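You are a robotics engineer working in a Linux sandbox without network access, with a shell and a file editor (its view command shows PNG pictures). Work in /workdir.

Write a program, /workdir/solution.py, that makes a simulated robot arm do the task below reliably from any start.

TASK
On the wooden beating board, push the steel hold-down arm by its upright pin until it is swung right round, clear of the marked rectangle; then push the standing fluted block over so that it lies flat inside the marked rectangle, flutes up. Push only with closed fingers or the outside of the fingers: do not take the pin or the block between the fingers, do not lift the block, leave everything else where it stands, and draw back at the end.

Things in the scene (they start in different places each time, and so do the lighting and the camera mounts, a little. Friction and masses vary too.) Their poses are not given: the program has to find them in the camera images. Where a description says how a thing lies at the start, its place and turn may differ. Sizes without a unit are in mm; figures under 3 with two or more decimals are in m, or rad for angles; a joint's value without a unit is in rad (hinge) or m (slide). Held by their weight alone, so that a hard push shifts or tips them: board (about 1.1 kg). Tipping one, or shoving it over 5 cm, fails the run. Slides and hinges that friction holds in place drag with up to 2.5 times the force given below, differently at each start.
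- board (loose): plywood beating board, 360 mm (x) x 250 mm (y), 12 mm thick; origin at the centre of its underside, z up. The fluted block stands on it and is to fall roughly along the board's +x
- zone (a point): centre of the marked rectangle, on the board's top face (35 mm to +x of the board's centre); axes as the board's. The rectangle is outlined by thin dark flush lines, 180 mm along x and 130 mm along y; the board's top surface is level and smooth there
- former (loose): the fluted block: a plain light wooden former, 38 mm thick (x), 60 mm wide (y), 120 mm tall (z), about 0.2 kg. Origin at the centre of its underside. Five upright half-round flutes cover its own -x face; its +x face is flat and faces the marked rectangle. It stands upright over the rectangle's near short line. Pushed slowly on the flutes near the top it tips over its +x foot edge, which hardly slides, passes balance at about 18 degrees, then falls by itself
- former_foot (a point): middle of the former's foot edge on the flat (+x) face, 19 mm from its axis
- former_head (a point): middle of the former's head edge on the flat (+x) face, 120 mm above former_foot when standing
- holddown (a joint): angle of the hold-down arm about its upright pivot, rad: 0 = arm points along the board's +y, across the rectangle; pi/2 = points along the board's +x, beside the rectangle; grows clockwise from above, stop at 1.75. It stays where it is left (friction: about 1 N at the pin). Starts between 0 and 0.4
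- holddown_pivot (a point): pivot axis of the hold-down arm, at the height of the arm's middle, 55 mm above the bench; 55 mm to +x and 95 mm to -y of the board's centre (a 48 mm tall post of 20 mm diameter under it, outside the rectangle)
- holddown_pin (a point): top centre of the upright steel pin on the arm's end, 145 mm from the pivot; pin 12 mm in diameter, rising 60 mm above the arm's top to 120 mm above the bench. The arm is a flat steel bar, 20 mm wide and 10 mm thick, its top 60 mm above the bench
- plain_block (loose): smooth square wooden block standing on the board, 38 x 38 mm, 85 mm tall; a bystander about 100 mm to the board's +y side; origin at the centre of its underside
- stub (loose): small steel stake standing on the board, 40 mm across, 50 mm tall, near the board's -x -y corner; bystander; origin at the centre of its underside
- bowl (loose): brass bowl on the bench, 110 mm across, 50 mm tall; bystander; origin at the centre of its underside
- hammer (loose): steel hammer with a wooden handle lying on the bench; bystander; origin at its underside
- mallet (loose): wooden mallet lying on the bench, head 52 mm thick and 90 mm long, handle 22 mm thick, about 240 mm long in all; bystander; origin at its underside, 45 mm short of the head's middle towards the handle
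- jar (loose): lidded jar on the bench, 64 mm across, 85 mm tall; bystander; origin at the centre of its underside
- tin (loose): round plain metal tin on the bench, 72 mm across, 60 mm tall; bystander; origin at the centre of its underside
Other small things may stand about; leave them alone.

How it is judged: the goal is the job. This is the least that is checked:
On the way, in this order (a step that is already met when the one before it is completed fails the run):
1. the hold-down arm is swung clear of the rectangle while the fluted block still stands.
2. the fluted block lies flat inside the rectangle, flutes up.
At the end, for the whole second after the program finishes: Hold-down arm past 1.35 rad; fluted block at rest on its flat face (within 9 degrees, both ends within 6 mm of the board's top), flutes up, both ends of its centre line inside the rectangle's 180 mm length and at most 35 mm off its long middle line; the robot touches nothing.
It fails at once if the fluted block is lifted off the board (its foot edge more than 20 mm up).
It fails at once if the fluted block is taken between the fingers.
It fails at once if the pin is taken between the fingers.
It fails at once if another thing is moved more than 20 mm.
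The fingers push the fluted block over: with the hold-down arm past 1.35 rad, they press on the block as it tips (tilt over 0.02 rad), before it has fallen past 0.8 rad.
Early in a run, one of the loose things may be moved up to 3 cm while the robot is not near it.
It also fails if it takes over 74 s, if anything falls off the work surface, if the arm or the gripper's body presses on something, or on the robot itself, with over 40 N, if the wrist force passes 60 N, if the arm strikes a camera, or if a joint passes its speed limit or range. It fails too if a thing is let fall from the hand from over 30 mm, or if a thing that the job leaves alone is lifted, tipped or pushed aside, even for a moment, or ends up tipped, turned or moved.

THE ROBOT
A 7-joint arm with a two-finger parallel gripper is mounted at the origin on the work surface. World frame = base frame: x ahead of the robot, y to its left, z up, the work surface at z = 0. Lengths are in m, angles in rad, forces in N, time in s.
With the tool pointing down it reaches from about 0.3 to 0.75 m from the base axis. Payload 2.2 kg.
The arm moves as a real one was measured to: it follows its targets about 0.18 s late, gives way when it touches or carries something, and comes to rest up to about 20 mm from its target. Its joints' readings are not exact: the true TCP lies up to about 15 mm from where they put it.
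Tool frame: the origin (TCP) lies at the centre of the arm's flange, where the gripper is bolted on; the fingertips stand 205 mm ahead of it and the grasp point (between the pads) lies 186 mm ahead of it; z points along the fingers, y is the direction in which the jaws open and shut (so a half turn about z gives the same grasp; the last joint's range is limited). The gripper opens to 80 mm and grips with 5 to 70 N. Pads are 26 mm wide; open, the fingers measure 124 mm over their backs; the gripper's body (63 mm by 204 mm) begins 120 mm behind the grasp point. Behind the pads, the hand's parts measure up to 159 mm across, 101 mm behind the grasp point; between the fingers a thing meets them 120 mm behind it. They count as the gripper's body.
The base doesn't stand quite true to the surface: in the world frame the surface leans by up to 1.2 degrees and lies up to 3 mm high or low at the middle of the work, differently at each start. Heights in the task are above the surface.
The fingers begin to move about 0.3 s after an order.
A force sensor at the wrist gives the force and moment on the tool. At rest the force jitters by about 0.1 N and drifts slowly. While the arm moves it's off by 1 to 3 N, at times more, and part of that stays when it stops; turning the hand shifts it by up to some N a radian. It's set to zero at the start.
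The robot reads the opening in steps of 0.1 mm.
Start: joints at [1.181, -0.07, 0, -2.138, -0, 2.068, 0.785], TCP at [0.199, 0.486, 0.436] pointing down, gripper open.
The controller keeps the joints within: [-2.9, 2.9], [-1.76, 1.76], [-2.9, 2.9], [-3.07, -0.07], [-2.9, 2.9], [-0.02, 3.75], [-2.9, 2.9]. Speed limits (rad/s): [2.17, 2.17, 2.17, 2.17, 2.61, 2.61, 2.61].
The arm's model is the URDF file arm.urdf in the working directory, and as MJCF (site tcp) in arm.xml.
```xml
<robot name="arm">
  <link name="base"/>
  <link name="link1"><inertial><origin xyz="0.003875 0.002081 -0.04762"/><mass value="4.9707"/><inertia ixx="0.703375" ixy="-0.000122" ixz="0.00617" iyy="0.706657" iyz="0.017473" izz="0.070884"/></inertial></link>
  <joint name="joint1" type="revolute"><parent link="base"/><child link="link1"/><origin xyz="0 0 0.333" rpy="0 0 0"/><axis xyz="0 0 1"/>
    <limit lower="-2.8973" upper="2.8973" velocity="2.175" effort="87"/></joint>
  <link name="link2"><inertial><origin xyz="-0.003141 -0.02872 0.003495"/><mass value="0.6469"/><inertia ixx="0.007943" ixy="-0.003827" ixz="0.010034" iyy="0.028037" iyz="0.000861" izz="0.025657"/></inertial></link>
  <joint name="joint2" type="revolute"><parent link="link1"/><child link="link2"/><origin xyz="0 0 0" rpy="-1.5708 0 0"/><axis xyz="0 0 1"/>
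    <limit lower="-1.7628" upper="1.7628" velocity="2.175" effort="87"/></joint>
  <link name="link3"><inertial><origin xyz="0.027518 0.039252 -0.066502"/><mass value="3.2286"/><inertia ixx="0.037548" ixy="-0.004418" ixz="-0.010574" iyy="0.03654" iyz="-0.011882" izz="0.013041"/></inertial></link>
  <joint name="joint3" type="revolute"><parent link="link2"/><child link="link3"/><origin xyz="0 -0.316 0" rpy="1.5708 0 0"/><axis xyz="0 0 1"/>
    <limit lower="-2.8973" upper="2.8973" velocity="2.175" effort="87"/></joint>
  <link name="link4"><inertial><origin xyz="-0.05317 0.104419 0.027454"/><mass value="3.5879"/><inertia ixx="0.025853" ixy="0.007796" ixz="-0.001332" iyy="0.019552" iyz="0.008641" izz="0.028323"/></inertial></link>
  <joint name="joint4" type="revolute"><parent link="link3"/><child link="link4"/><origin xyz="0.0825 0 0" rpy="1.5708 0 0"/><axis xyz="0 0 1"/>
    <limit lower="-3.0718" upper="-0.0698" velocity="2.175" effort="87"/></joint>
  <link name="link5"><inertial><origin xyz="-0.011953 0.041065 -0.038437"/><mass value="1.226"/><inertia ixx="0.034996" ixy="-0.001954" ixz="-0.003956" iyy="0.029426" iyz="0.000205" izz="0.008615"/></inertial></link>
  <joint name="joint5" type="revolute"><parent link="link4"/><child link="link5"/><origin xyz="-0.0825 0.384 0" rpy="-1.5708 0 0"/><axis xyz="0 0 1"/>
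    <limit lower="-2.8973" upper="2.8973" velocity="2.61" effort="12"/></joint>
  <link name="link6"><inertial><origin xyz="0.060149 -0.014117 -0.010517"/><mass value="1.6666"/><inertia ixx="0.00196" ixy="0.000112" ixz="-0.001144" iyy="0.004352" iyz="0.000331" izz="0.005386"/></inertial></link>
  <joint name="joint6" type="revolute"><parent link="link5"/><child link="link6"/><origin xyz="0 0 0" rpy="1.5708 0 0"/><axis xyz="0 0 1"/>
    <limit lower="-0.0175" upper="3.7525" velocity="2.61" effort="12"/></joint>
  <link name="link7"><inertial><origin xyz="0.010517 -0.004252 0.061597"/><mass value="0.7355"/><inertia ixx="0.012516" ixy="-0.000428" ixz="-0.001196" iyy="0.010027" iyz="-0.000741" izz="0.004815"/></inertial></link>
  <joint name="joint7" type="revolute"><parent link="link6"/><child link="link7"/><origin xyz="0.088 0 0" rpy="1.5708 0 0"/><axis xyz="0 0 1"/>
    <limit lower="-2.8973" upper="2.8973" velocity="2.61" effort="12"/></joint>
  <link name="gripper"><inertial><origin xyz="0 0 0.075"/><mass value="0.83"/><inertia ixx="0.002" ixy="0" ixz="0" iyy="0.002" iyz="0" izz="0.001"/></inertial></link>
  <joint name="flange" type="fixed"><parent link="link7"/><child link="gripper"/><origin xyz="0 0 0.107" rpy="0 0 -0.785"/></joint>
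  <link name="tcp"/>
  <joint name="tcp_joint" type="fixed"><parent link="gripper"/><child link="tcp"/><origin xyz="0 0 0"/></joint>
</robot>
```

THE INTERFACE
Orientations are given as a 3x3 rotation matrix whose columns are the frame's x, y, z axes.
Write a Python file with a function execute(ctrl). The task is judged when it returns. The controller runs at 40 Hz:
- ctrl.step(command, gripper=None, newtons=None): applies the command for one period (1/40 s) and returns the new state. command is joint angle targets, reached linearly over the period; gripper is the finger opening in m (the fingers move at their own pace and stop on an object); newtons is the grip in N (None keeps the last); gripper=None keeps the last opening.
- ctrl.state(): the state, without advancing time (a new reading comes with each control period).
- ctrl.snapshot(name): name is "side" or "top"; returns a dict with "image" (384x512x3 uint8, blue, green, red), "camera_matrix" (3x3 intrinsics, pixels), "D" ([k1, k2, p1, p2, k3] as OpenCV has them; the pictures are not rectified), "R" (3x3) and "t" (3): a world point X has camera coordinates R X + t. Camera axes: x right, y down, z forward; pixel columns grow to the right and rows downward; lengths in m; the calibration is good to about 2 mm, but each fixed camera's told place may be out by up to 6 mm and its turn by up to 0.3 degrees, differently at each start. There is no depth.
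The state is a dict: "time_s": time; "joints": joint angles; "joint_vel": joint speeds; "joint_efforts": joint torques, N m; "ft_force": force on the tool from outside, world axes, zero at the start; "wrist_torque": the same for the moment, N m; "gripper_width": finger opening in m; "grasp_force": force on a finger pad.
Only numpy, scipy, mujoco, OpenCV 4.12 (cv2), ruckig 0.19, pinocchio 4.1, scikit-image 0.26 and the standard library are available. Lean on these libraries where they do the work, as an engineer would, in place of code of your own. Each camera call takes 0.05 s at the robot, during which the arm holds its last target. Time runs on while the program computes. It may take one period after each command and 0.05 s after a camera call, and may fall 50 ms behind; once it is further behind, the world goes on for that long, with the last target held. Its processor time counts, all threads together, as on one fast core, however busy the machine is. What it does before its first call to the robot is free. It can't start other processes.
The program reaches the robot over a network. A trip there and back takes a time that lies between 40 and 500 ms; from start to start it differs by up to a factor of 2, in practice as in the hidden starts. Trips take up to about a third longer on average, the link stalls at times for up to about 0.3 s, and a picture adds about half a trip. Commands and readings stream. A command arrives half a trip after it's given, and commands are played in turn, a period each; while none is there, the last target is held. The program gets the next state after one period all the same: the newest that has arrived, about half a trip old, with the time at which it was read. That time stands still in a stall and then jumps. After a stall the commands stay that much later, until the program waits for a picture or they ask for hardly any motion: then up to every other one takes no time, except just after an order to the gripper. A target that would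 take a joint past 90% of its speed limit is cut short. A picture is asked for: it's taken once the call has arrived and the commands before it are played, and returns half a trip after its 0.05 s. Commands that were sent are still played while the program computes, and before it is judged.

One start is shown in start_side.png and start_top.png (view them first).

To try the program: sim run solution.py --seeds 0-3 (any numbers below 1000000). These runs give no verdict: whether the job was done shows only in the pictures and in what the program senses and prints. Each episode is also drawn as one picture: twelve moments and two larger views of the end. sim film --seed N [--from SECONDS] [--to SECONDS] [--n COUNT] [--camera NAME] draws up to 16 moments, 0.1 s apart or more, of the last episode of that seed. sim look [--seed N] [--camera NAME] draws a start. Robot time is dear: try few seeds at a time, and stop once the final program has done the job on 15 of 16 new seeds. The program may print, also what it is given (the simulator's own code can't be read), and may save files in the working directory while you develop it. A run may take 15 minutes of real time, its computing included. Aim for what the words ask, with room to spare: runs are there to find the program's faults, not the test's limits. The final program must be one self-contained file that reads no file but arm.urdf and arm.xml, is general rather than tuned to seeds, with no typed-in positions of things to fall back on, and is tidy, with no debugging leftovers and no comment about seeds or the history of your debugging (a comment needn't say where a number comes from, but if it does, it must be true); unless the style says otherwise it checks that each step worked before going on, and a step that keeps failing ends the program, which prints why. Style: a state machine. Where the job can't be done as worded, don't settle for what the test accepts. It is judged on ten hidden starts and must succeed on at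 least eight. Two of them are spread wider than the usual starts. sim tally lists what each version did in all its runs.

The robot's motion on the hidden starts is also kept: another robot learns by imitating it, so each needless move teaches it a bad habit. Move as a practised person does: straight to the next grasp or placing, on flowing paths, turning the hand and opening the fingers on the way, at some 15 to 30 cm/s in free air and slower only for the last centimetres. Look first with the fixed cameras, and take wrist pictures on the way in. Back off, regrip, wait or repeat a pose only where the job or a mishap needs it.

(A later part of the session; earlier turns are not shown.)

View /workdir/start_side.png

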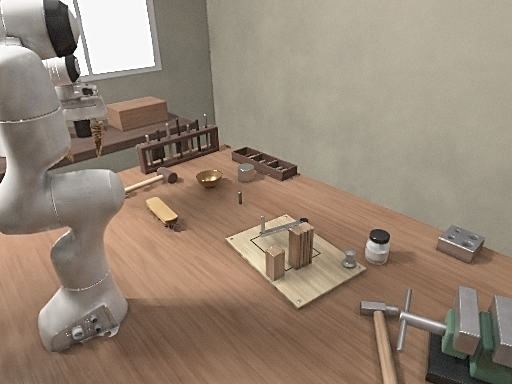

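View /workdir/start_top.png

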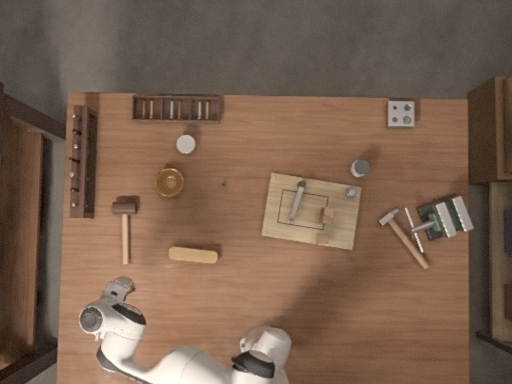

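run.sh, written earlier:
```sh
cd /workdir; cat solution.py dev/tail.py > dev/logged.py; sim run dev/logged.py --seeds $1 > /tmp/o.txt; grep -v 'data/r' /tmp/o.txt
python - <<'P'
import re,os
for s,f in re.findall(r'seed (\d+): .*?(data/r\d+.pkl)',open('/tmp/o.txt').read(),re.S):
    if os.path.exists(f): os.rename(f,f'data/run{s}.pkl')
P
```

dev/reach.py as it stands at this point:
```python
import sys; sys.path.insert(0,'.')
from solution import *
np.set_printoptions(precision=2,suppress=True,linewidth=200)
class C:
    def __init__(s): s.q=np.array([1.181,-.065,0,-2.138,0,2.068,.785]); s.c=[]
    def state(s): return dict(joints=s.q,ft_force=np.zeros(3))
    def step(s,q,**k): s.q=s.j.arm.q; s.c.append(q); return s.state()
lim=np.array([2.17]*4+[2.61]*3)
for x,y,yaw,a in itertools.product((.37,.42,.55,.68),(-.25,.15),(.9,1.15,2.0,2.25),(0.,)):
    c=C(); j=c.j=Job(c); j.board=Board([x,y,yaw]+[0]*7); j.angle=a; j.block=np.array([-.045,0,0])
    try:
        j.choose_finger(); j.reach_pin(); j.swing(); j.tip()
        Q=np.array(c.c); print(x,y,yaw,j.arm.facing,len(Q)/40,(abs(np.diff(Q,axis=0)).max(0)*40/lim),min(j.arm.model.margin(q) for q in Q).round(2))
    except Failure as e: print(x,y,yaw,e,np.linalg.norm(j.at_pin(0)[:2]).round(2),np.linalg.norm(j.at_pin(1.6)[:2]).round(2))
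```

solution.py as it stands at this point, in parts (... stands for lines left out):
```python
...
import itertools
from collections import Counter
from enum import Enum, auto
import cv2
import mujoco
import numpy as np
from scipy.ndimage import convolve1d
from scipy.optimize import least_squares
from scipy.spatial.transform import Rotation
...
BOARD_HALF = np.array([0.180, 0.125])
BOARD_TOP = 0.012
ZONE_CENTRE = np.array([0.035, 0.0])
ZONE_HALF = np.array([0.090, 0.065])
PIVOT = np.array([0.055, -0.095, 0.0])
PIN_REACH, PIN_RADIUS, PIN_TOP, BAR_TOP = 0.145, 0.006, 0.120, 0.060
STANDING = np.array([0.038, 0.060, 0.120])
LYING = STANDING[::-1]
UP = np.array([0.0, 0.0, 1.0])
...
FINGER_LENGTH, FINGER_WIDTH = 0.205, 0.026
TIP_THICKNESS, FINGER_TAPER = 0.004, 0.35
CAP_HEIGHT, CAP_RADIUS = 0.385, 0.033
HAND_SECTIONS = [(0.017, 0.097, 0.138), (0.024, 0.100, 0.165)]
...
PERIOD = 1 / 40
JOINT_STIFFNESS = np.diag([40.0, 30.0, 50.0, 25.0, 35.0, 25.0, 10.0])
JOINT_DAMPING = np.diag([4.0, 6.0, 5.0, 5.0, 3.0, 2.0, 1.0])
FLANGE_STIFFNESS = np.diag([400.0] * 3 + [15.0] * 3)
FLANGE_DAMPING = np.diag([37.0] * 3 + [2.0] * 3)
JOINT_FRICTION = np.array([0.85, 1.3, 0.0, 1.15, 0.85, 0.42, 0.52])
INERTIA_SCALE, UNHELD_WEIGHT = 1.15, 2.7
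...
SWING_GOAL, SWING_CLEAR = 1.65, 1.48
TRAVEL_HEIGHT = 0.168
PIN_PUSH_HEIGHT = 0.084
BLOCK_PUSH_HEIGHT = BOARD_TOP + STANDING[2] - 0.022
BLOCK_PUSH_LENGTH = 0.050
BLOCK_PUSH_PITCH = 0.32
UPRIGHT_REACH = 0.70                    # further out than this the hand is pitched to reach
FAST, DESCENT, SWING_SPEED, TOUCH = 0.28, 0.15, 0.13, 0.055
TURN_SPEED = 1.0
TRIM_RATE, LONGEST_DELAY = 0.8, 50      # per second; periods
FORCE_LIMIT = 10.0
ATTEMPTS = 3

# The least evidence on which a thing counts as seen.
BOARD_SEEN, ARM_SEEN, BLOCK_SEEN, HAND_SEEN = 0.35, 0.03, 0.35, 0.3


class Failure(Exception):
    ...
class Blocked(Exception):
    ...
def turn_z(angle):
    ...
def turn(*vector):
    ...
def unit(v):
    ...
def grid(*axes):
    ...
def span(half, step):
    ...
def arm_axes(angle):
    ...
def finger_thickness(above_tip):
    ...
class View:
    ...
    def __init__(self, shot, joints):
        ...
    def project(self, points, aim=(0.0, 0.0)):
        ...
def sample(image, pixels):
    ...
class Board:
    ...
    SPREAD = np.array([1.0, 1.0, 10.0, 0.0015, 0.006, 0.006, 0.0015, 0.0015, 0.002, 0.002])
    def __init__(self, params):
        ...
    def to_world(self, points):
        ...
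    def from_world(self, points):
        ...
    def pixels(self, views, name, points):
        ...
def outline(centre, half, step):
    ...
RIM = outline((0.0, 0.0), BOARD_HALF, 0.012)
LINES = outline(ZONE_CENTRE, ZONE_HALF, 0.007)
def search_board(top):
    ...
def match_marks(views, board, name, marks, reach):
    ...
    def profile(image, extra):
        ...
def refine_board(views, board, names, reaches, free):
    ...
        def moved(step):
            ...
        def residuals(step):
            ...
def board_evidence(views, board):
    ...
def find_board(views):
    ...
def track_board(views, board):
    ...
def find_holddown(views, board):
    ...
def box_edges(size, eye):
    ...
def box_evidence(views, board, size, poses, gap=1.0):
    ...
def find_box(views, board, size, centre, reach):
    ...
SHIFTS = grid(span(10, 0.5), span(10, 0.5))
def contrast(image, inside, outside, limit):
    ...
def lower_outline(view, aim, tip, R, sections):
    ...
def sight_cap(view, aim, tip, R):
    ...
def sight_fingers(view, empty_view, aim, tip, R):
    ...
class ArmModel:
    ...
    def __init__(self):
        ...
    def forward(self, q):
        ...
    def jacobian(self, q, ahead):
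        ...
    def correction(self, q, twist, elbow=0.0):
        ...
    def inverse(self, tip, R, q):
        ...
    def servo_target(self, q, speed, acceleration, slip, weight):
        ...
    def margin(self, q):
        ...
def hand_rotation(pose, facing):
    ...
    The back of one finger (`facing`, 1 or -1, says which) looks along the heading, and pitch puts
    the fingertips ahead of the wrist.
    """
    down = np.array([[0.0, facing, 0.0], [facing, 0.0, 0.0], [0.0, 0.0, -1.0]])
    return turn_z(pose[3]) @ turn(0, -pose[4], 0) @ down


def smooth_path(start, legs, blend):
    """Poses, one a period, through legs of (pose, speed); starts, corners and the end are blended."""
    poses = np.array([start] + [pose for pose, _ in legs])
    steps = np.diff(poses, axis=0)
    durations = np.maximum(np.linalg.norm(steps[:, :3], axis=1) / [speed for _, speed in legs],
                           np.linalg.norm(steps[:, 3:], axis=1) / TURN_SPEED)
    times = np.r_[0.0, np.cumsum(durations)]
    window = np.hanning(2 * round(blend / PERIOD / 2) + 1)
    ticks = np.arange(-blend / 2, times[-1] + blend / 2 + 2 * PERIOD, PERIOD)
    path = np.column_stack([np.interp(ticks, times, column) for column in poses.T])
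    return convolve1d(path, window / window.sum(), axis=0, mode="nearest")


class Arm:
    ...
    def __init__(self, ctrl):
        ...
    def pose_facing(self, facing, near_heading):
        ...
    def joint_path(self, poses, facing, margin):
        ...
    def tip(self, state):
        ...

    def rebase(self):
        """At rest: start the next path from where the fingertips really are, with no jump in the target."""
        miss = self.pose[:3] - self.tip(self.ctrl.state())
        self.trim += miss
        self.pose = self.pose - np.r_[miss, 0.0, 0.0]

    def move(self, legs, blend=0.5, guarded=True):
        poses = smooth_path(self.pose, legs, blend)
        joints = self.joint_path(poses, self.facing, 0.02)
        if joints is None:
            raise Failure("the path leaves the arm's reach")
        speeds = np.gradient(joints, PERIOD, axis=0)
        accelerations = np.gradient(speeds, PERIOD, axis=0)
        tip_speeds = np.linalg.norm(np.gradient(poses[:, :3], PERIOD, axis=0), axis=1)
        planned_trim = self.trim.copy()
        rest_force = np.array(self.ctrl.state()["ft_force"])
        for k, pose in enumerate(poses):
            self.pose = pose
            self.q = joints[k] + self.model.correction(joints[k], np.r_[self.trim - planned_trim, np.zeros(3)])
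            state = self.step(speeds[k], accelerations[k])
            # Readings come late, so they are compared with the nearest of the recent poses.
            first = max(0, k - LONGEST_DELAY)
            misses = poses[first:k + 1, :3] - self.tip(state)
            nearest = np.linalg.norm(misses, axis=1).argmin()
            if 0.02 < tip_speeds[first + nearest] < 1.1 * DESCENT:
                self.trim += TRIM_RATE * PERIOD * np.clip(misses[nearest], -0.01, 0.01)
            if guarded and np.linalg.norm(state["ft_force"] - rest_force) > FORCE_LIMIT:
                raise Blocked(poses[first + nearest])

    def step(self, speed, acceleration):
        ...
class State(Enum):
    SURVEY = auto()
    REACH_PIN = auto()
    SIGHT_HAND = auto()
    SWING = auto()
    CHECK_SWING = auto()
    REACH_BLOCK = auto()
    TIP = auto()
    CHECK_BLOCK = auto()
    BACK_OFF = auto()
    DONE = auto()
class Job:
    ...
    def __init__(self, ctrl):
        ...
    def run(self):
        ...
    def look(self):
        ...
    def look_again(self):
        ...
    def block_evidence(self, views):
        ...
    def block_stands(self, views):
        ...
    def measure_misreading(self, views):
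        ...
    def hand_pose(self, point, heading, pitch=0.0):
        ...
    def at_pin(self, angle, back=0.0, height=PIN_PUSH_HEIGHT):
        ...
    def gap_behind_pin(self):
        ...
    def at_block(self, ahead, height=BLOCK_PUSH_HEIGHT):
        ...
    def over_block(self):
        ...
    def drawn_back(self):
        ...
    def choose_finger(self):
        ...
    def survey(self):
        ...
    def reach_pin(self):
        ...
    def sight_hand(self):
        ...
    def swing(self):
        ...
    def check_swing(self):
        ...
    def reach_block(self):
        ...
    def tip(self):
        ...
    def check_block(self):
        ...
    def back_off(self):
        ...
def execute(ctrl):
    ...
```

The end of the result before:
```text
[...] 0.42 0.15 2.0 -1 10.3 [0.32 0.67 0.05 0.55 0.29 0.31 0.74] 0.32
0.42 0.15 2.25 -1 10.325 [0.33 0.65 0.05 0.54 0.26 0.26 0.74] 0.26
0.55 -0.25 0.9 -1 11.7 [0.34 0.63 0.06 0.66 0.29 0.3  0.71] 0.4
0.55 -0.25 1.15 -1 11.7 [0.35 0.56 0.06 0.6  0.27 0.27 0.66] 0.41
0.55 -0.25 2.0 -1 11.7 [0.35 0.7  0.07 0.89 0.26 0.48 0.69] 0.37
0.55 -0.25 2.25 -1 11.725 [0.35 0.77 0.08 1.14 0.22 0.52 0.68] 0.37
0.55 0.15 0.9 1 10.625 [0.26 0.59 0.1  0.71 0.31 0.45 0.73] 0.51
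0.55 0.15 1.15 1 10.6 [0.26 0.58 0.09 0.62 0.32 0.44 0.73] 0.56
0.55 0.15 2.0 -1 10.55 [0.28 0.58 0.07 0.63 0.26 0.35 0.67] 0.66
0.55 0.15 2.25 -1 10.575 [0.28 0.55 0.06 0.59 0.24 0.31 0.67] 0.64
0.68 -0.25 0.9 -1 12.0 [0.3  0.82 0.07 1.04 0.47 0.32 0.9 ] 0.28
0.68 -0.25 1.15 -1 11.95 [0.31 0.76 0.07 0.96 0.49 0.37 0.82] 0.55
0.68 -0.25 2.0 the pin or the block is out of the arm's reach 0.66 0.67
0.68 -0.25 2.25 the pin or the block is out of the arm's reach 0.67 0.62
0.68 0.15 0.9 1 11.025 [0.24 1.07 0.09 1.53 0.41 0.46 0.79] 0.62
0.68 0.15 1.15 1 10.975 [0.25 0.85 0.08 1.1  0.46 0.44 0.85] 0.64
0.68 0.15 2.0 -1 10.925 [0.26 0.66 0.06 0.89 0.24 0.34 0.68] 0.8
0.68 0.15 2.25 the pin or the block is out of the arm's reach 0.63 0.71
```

```bash
cd /workdir; python - <<'E'
s=open('solution.py').read()
def rep(a,b):
    global s
    assert s.count(a)==1,(a,s.count(a)); s=s.replace(a,b)
i=s.index("    def move(self"); j=s.index("        accelerations = np.gradient")
s=s[:i]+'''    def plan(self, legs, blend):
        """Poses, joints and joint speeds along the legs, slowed down until no joint is hurried."""
        pace = 1.0
        while True:
            poses = smooth_path(self.pose, legs, blend, pace)
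            joints = self.joint_path(poses, self.facing, 0.02)
            if joints is None or pace < 0.3:
                raise Failure("the path leaves the arm's reach")
            speeds = np.gradient(joints, PERIOD, axis=0)
            hurry = np.max(np.abs(speeds) / JOINT_SPEED)
            if hurry <= 1.0:
                return poses, joints, speeds
            pace *= 0.95 / hurry

    def move(self, legs, blend=0.5, guarded=True):
        poses, joints, speeds = self.plan(legs, blend)
'''+s[j:]
rep("def smooth_path(start, legs, blend):","def smooth_path(start, legs, blend, pace):")
rep("np.cumsum(durations)]","np.cumsum(durations)] / pace")
rep("TURN_SPEED = 1.0\n","TURN_SPEED = 1.0\nJOINT_SPEED = 0.72 * np.array([2.17] * 4 + [2.61] * 3)\n")
open('solution.py','w').write(s)
E
sed -i 's/(.37,.42,.55,.68),(-.25,.15),(.9,1.15,2.0,2.25)/(.39,.55,.66),(-.23,.14),(1.0,1.57,2.1)/' dev/reach.py; python dev/reach.py; bash dev/run.sh 5,6,12,13 | grep -v -e printed -e drawn
```

```text
0.39 -0.23 1.0 -1 11.775 [0.44 0.63 0.06 0.49 0.3  0.29 0.69] 0.2
0.39 -0.23 1.57 -1 11.7 [0.44 0.68 0.05 0.61 0.23 0.27 0.69] 0.17
0.39 -0.23 2.1 -1 11.475 [0.45 0.76 0.08 0.63 0.21 0.37 0.77] 0.11
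0.39 0.14 1.0 1 10.6 [0.3  0.58 0.07 0.54 0.43 0.53 0.69] 0.07
0.39 0.14 1.57 -1 10.825 [0.33 0.47 0.07 0.42 0.41 0.33 0.69] 0.27
0.39 0.14 2.1 -1 10.725 [0.35 0.71 0.04 0.51 0.3  0.27 0.69] 0.21
0.55 -0.23 1.0 -1 11.625 [0.33 0.61 0.06 0.64 0.29 0.32 0.68] 0.43
0.55 -0.23 1.57 -1 11.6 [0.35 0.57 0.06 0.64 0.24 0.32 0.66] 0.39
0.55 -0.23 2.1 -1 12.2 [0.35 0.72 0.07 0.87 0.24 0.47 0.61] 0.38
0.55 0.14 1.0 1 10.925 [0.26 0.54 0.1  0.62 0.32 0.38 0.69] 0.54
0.55 0.14 1.57 -1 10.575 [0.27 0.56 0.06 0.55 0.3  0.33 0.69] 0.39
0.55 0.14 2.1 -1 10.575 [0.28 0.55 0.06 0.56 0.25 0.29 0.67] 0.64
0.66 -0.23 1.0 -1 12.975 [0.3  0.63 0.05 0.76 0.42 0.28 0.77] 0.39
0.66 -0.23 1.57 -1 11.8 [0.31 0.66 0.06 0.87 0.28 0.41 0.66] 0.52
0.66 -0.23 2.1 the pin or the block is out of the arm's reach 0.64 0.63
0.66 0.14 1.0 1 11.975 [0.25 0.73 0.09 0.92 0.38 0.39 0.69] 0.77
0.66 0.14 1.57 -1 11.525 [0.26 0.59 0.07 0.68 0.39 0.28 0.75] 0.43
0.66 0.14 2.1 -1 10.85 [0.26 0.61 0.06 0.77 0.23 0.39 0.66] 0.77
seed 5: ran (15.54 s, 0.6 s of it while the program computed)
  peaks (forces smoothed over 0.04 s; joint_speed as a share of its limit): {'wrist_N': 2.02, 'joint_speed': 0.69}
    0.9 survey b=[ 0.496 -0.052  1.37 ] a=0.32 blk=[-0.053 -0.001  0.04 ] f=-1 mis=[0. 0. 0.] trim=[0. 0. 0.]
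    4.5 sight_hand b=[ 0.495 -0.052  1.371] a=0.31 blk=[-0.053 -0.001  0.04 ] f=-1 mis=[-5.492  2.58  -2.088] trim=[ 3.967 -2.719  2.28 ]
    10.3 check_swing b=[ 0.496 -0.052  1.37 ] a=1.56 blk=[-0.053 -0.001  0.04 ] f=-1 mis=[-5.492  2.58  -2.088] trim=[ 2.91  -0.869  2.522]
    Done: hold-down arm at 1.56 rad, block lying 20 mm inside the lines
    14.1 check_block b=[ 0.496 -0.052  1.372] a=1.56 blk=[-0.053 -0.001  0.04 ] f=-1 mis=[-5.492  2.58  -2.088] trim=[ 3.97  -2.193  2.126]
seed 6: ran (16.26 s, 0.54 s of it while the program computed)
  peaks (forces smoothed over 0.04 s; joint_speed as a share of its limit): {'wrist_N': 2.84, 'joint_speed': 0.66}
    0.8 survey b=[ 0.528 -0.191  1.455] a=0.38 blk=[-0.04   0.004  0.08 ] f=-1 mis=[0. 0. 0.] trim=[0. 0. 0.]
    5.2 sight_hand b=[ 0.528 -0.191  1.453] a=0.38 blk=[-0.04   0.004  0.08 ] f=-1 mis=[-5.845  6.702 -0.647] trim=[ 4.098 -6.494  0.722]
    10.8 check_swing b=[ 0.527 -0.191  1.454] a=1.63 blk=[-0.04   0.004  0.08 ] f=-1 mis=[-5.845  6.702 -0.647] trim=[ 2.709 -5.385  0.94 ]
    Done: hold-down arm at 1.62 rad, block lying 26 mm inside the lines
    14.8 check_block b=[ 0.528 -0.191  1.454] a=1.62 blk=[-0.04   0.004  0.08 ] f=-1 mis=[-5.845  6.702 -0.647] trim=[ 4.459 -6.353  0.447]
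seed 12: ran (16.31 s, 0.6 s of it while the program computed)
  peaks (forces smoothed over 0.04 s; joint_speed as a share of its limit): {'wrist_N': 3.1, 'joint_speed': 0.69}
    0.9 survey b=[0.435 0.084 1.281] a=0.01 blk=[-0.045 -0.008 -0.07 ] f=-1 mis=[0. 0. 0.] trim=[0. 0. 0.]
    4.4 sight_hand b=[0.435 0.084 1.282] a=0.01 blk=[-0.045 -0.008 -0.07 ] f=-1 mis=[-11.774   8.088  -5.471] trim=[12.904 -7.522  7.612]
    11.0 check_swing b=[0.435 0.084 1.28 ] a=1.56 blk=[-0.045 -0.008 -0.07 ] f=-1 mis=[-11.774   8.088  -5.471] trim=[10.056 -6.852  3.943]
    Done: hold-down arm at 1.58 rad, block lying 11 mm inside the lines
    14.9 check_block b=[0.435 0.084 1.281] a=1.58 blk=[-0.045 -0.008 -0.07 ] f=-1 mis=[-11.774   8.088  -5.471] trim=[10.754 -7.852  6.639]
seed 13: ran (15.42 s, 0.57 s of it while the program computed)
  peaks (forces smoothed over 0.04 s; joint_speed as a share of its limit): {'wrist_N': 1.96, 'joint_speed': 0.69}
    0.7 survey b=[0.478 0.026 1.353] a=0.29 blk=[-0.051  0.009 -0.07 ] f=-1 mis=[0. 0. 0.] trim=[0. 0. 0.]
    4.0 sight_hand b=[0.478 0.025 1.352] a=0.30 blk=[-0.051  0.009 -0.07 ] f=-1 mis=[-5.452  5.916  5.04 ] trim=[ 3.878 -6.246 -4.782]
    10.1 check_swing b=[0.478 0.026 1.351] a=1.60 blk=[-0.051  0.009 -0.07 ] f=-1 mis=[-5.452  5.916  5.04 ] trim=[ 2.674 -4.314 -4.437]
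    Done: hold-down arm at 1.62 rad, block lying 21 mm inside the lines
    14.0 check_block b=[0.478 0.026 1.353] a=1.62 blk=[-0.051  0.009 -0.07 ] f=-1 mis=[-5.452  5.916  5.04 ] trim=[ 3.864 -5.515 -4.84 ]
4 run
```

```bash
cd /workdir; for a in "5.6 8.6 a" "12.0 13.6 b"; do set -- $a; f=$(sim film --seed 12 --from $1 --to $2 --n 8 --camera side | awk '{print $2}'); cp $f /tmp/$3.png; done; python - <<'E'
import cv2,numpy as np
R=[]
for n in 'ab':
    im=cv2.imread(f'/tmp/{n}.png'); h=im.shape[0]//2; w=im.shape[1]//4; k=w/512
    T=[cv2.resize(im[r*h:(r+1)*h,c*w:(c+1)*w][int(145*k):int(285*k),int(150*k):int(300*k)],(480,448),interpolation=cv2.INTER_CUBIC) for r in range(2) for c in range(4)]
    R+=[np.hstack(T[:4]),np.hstack(T[4:])]
cv2.imwrite('/tmp/f.png',np.vstack(R))
E
```

View /tmp/f.png

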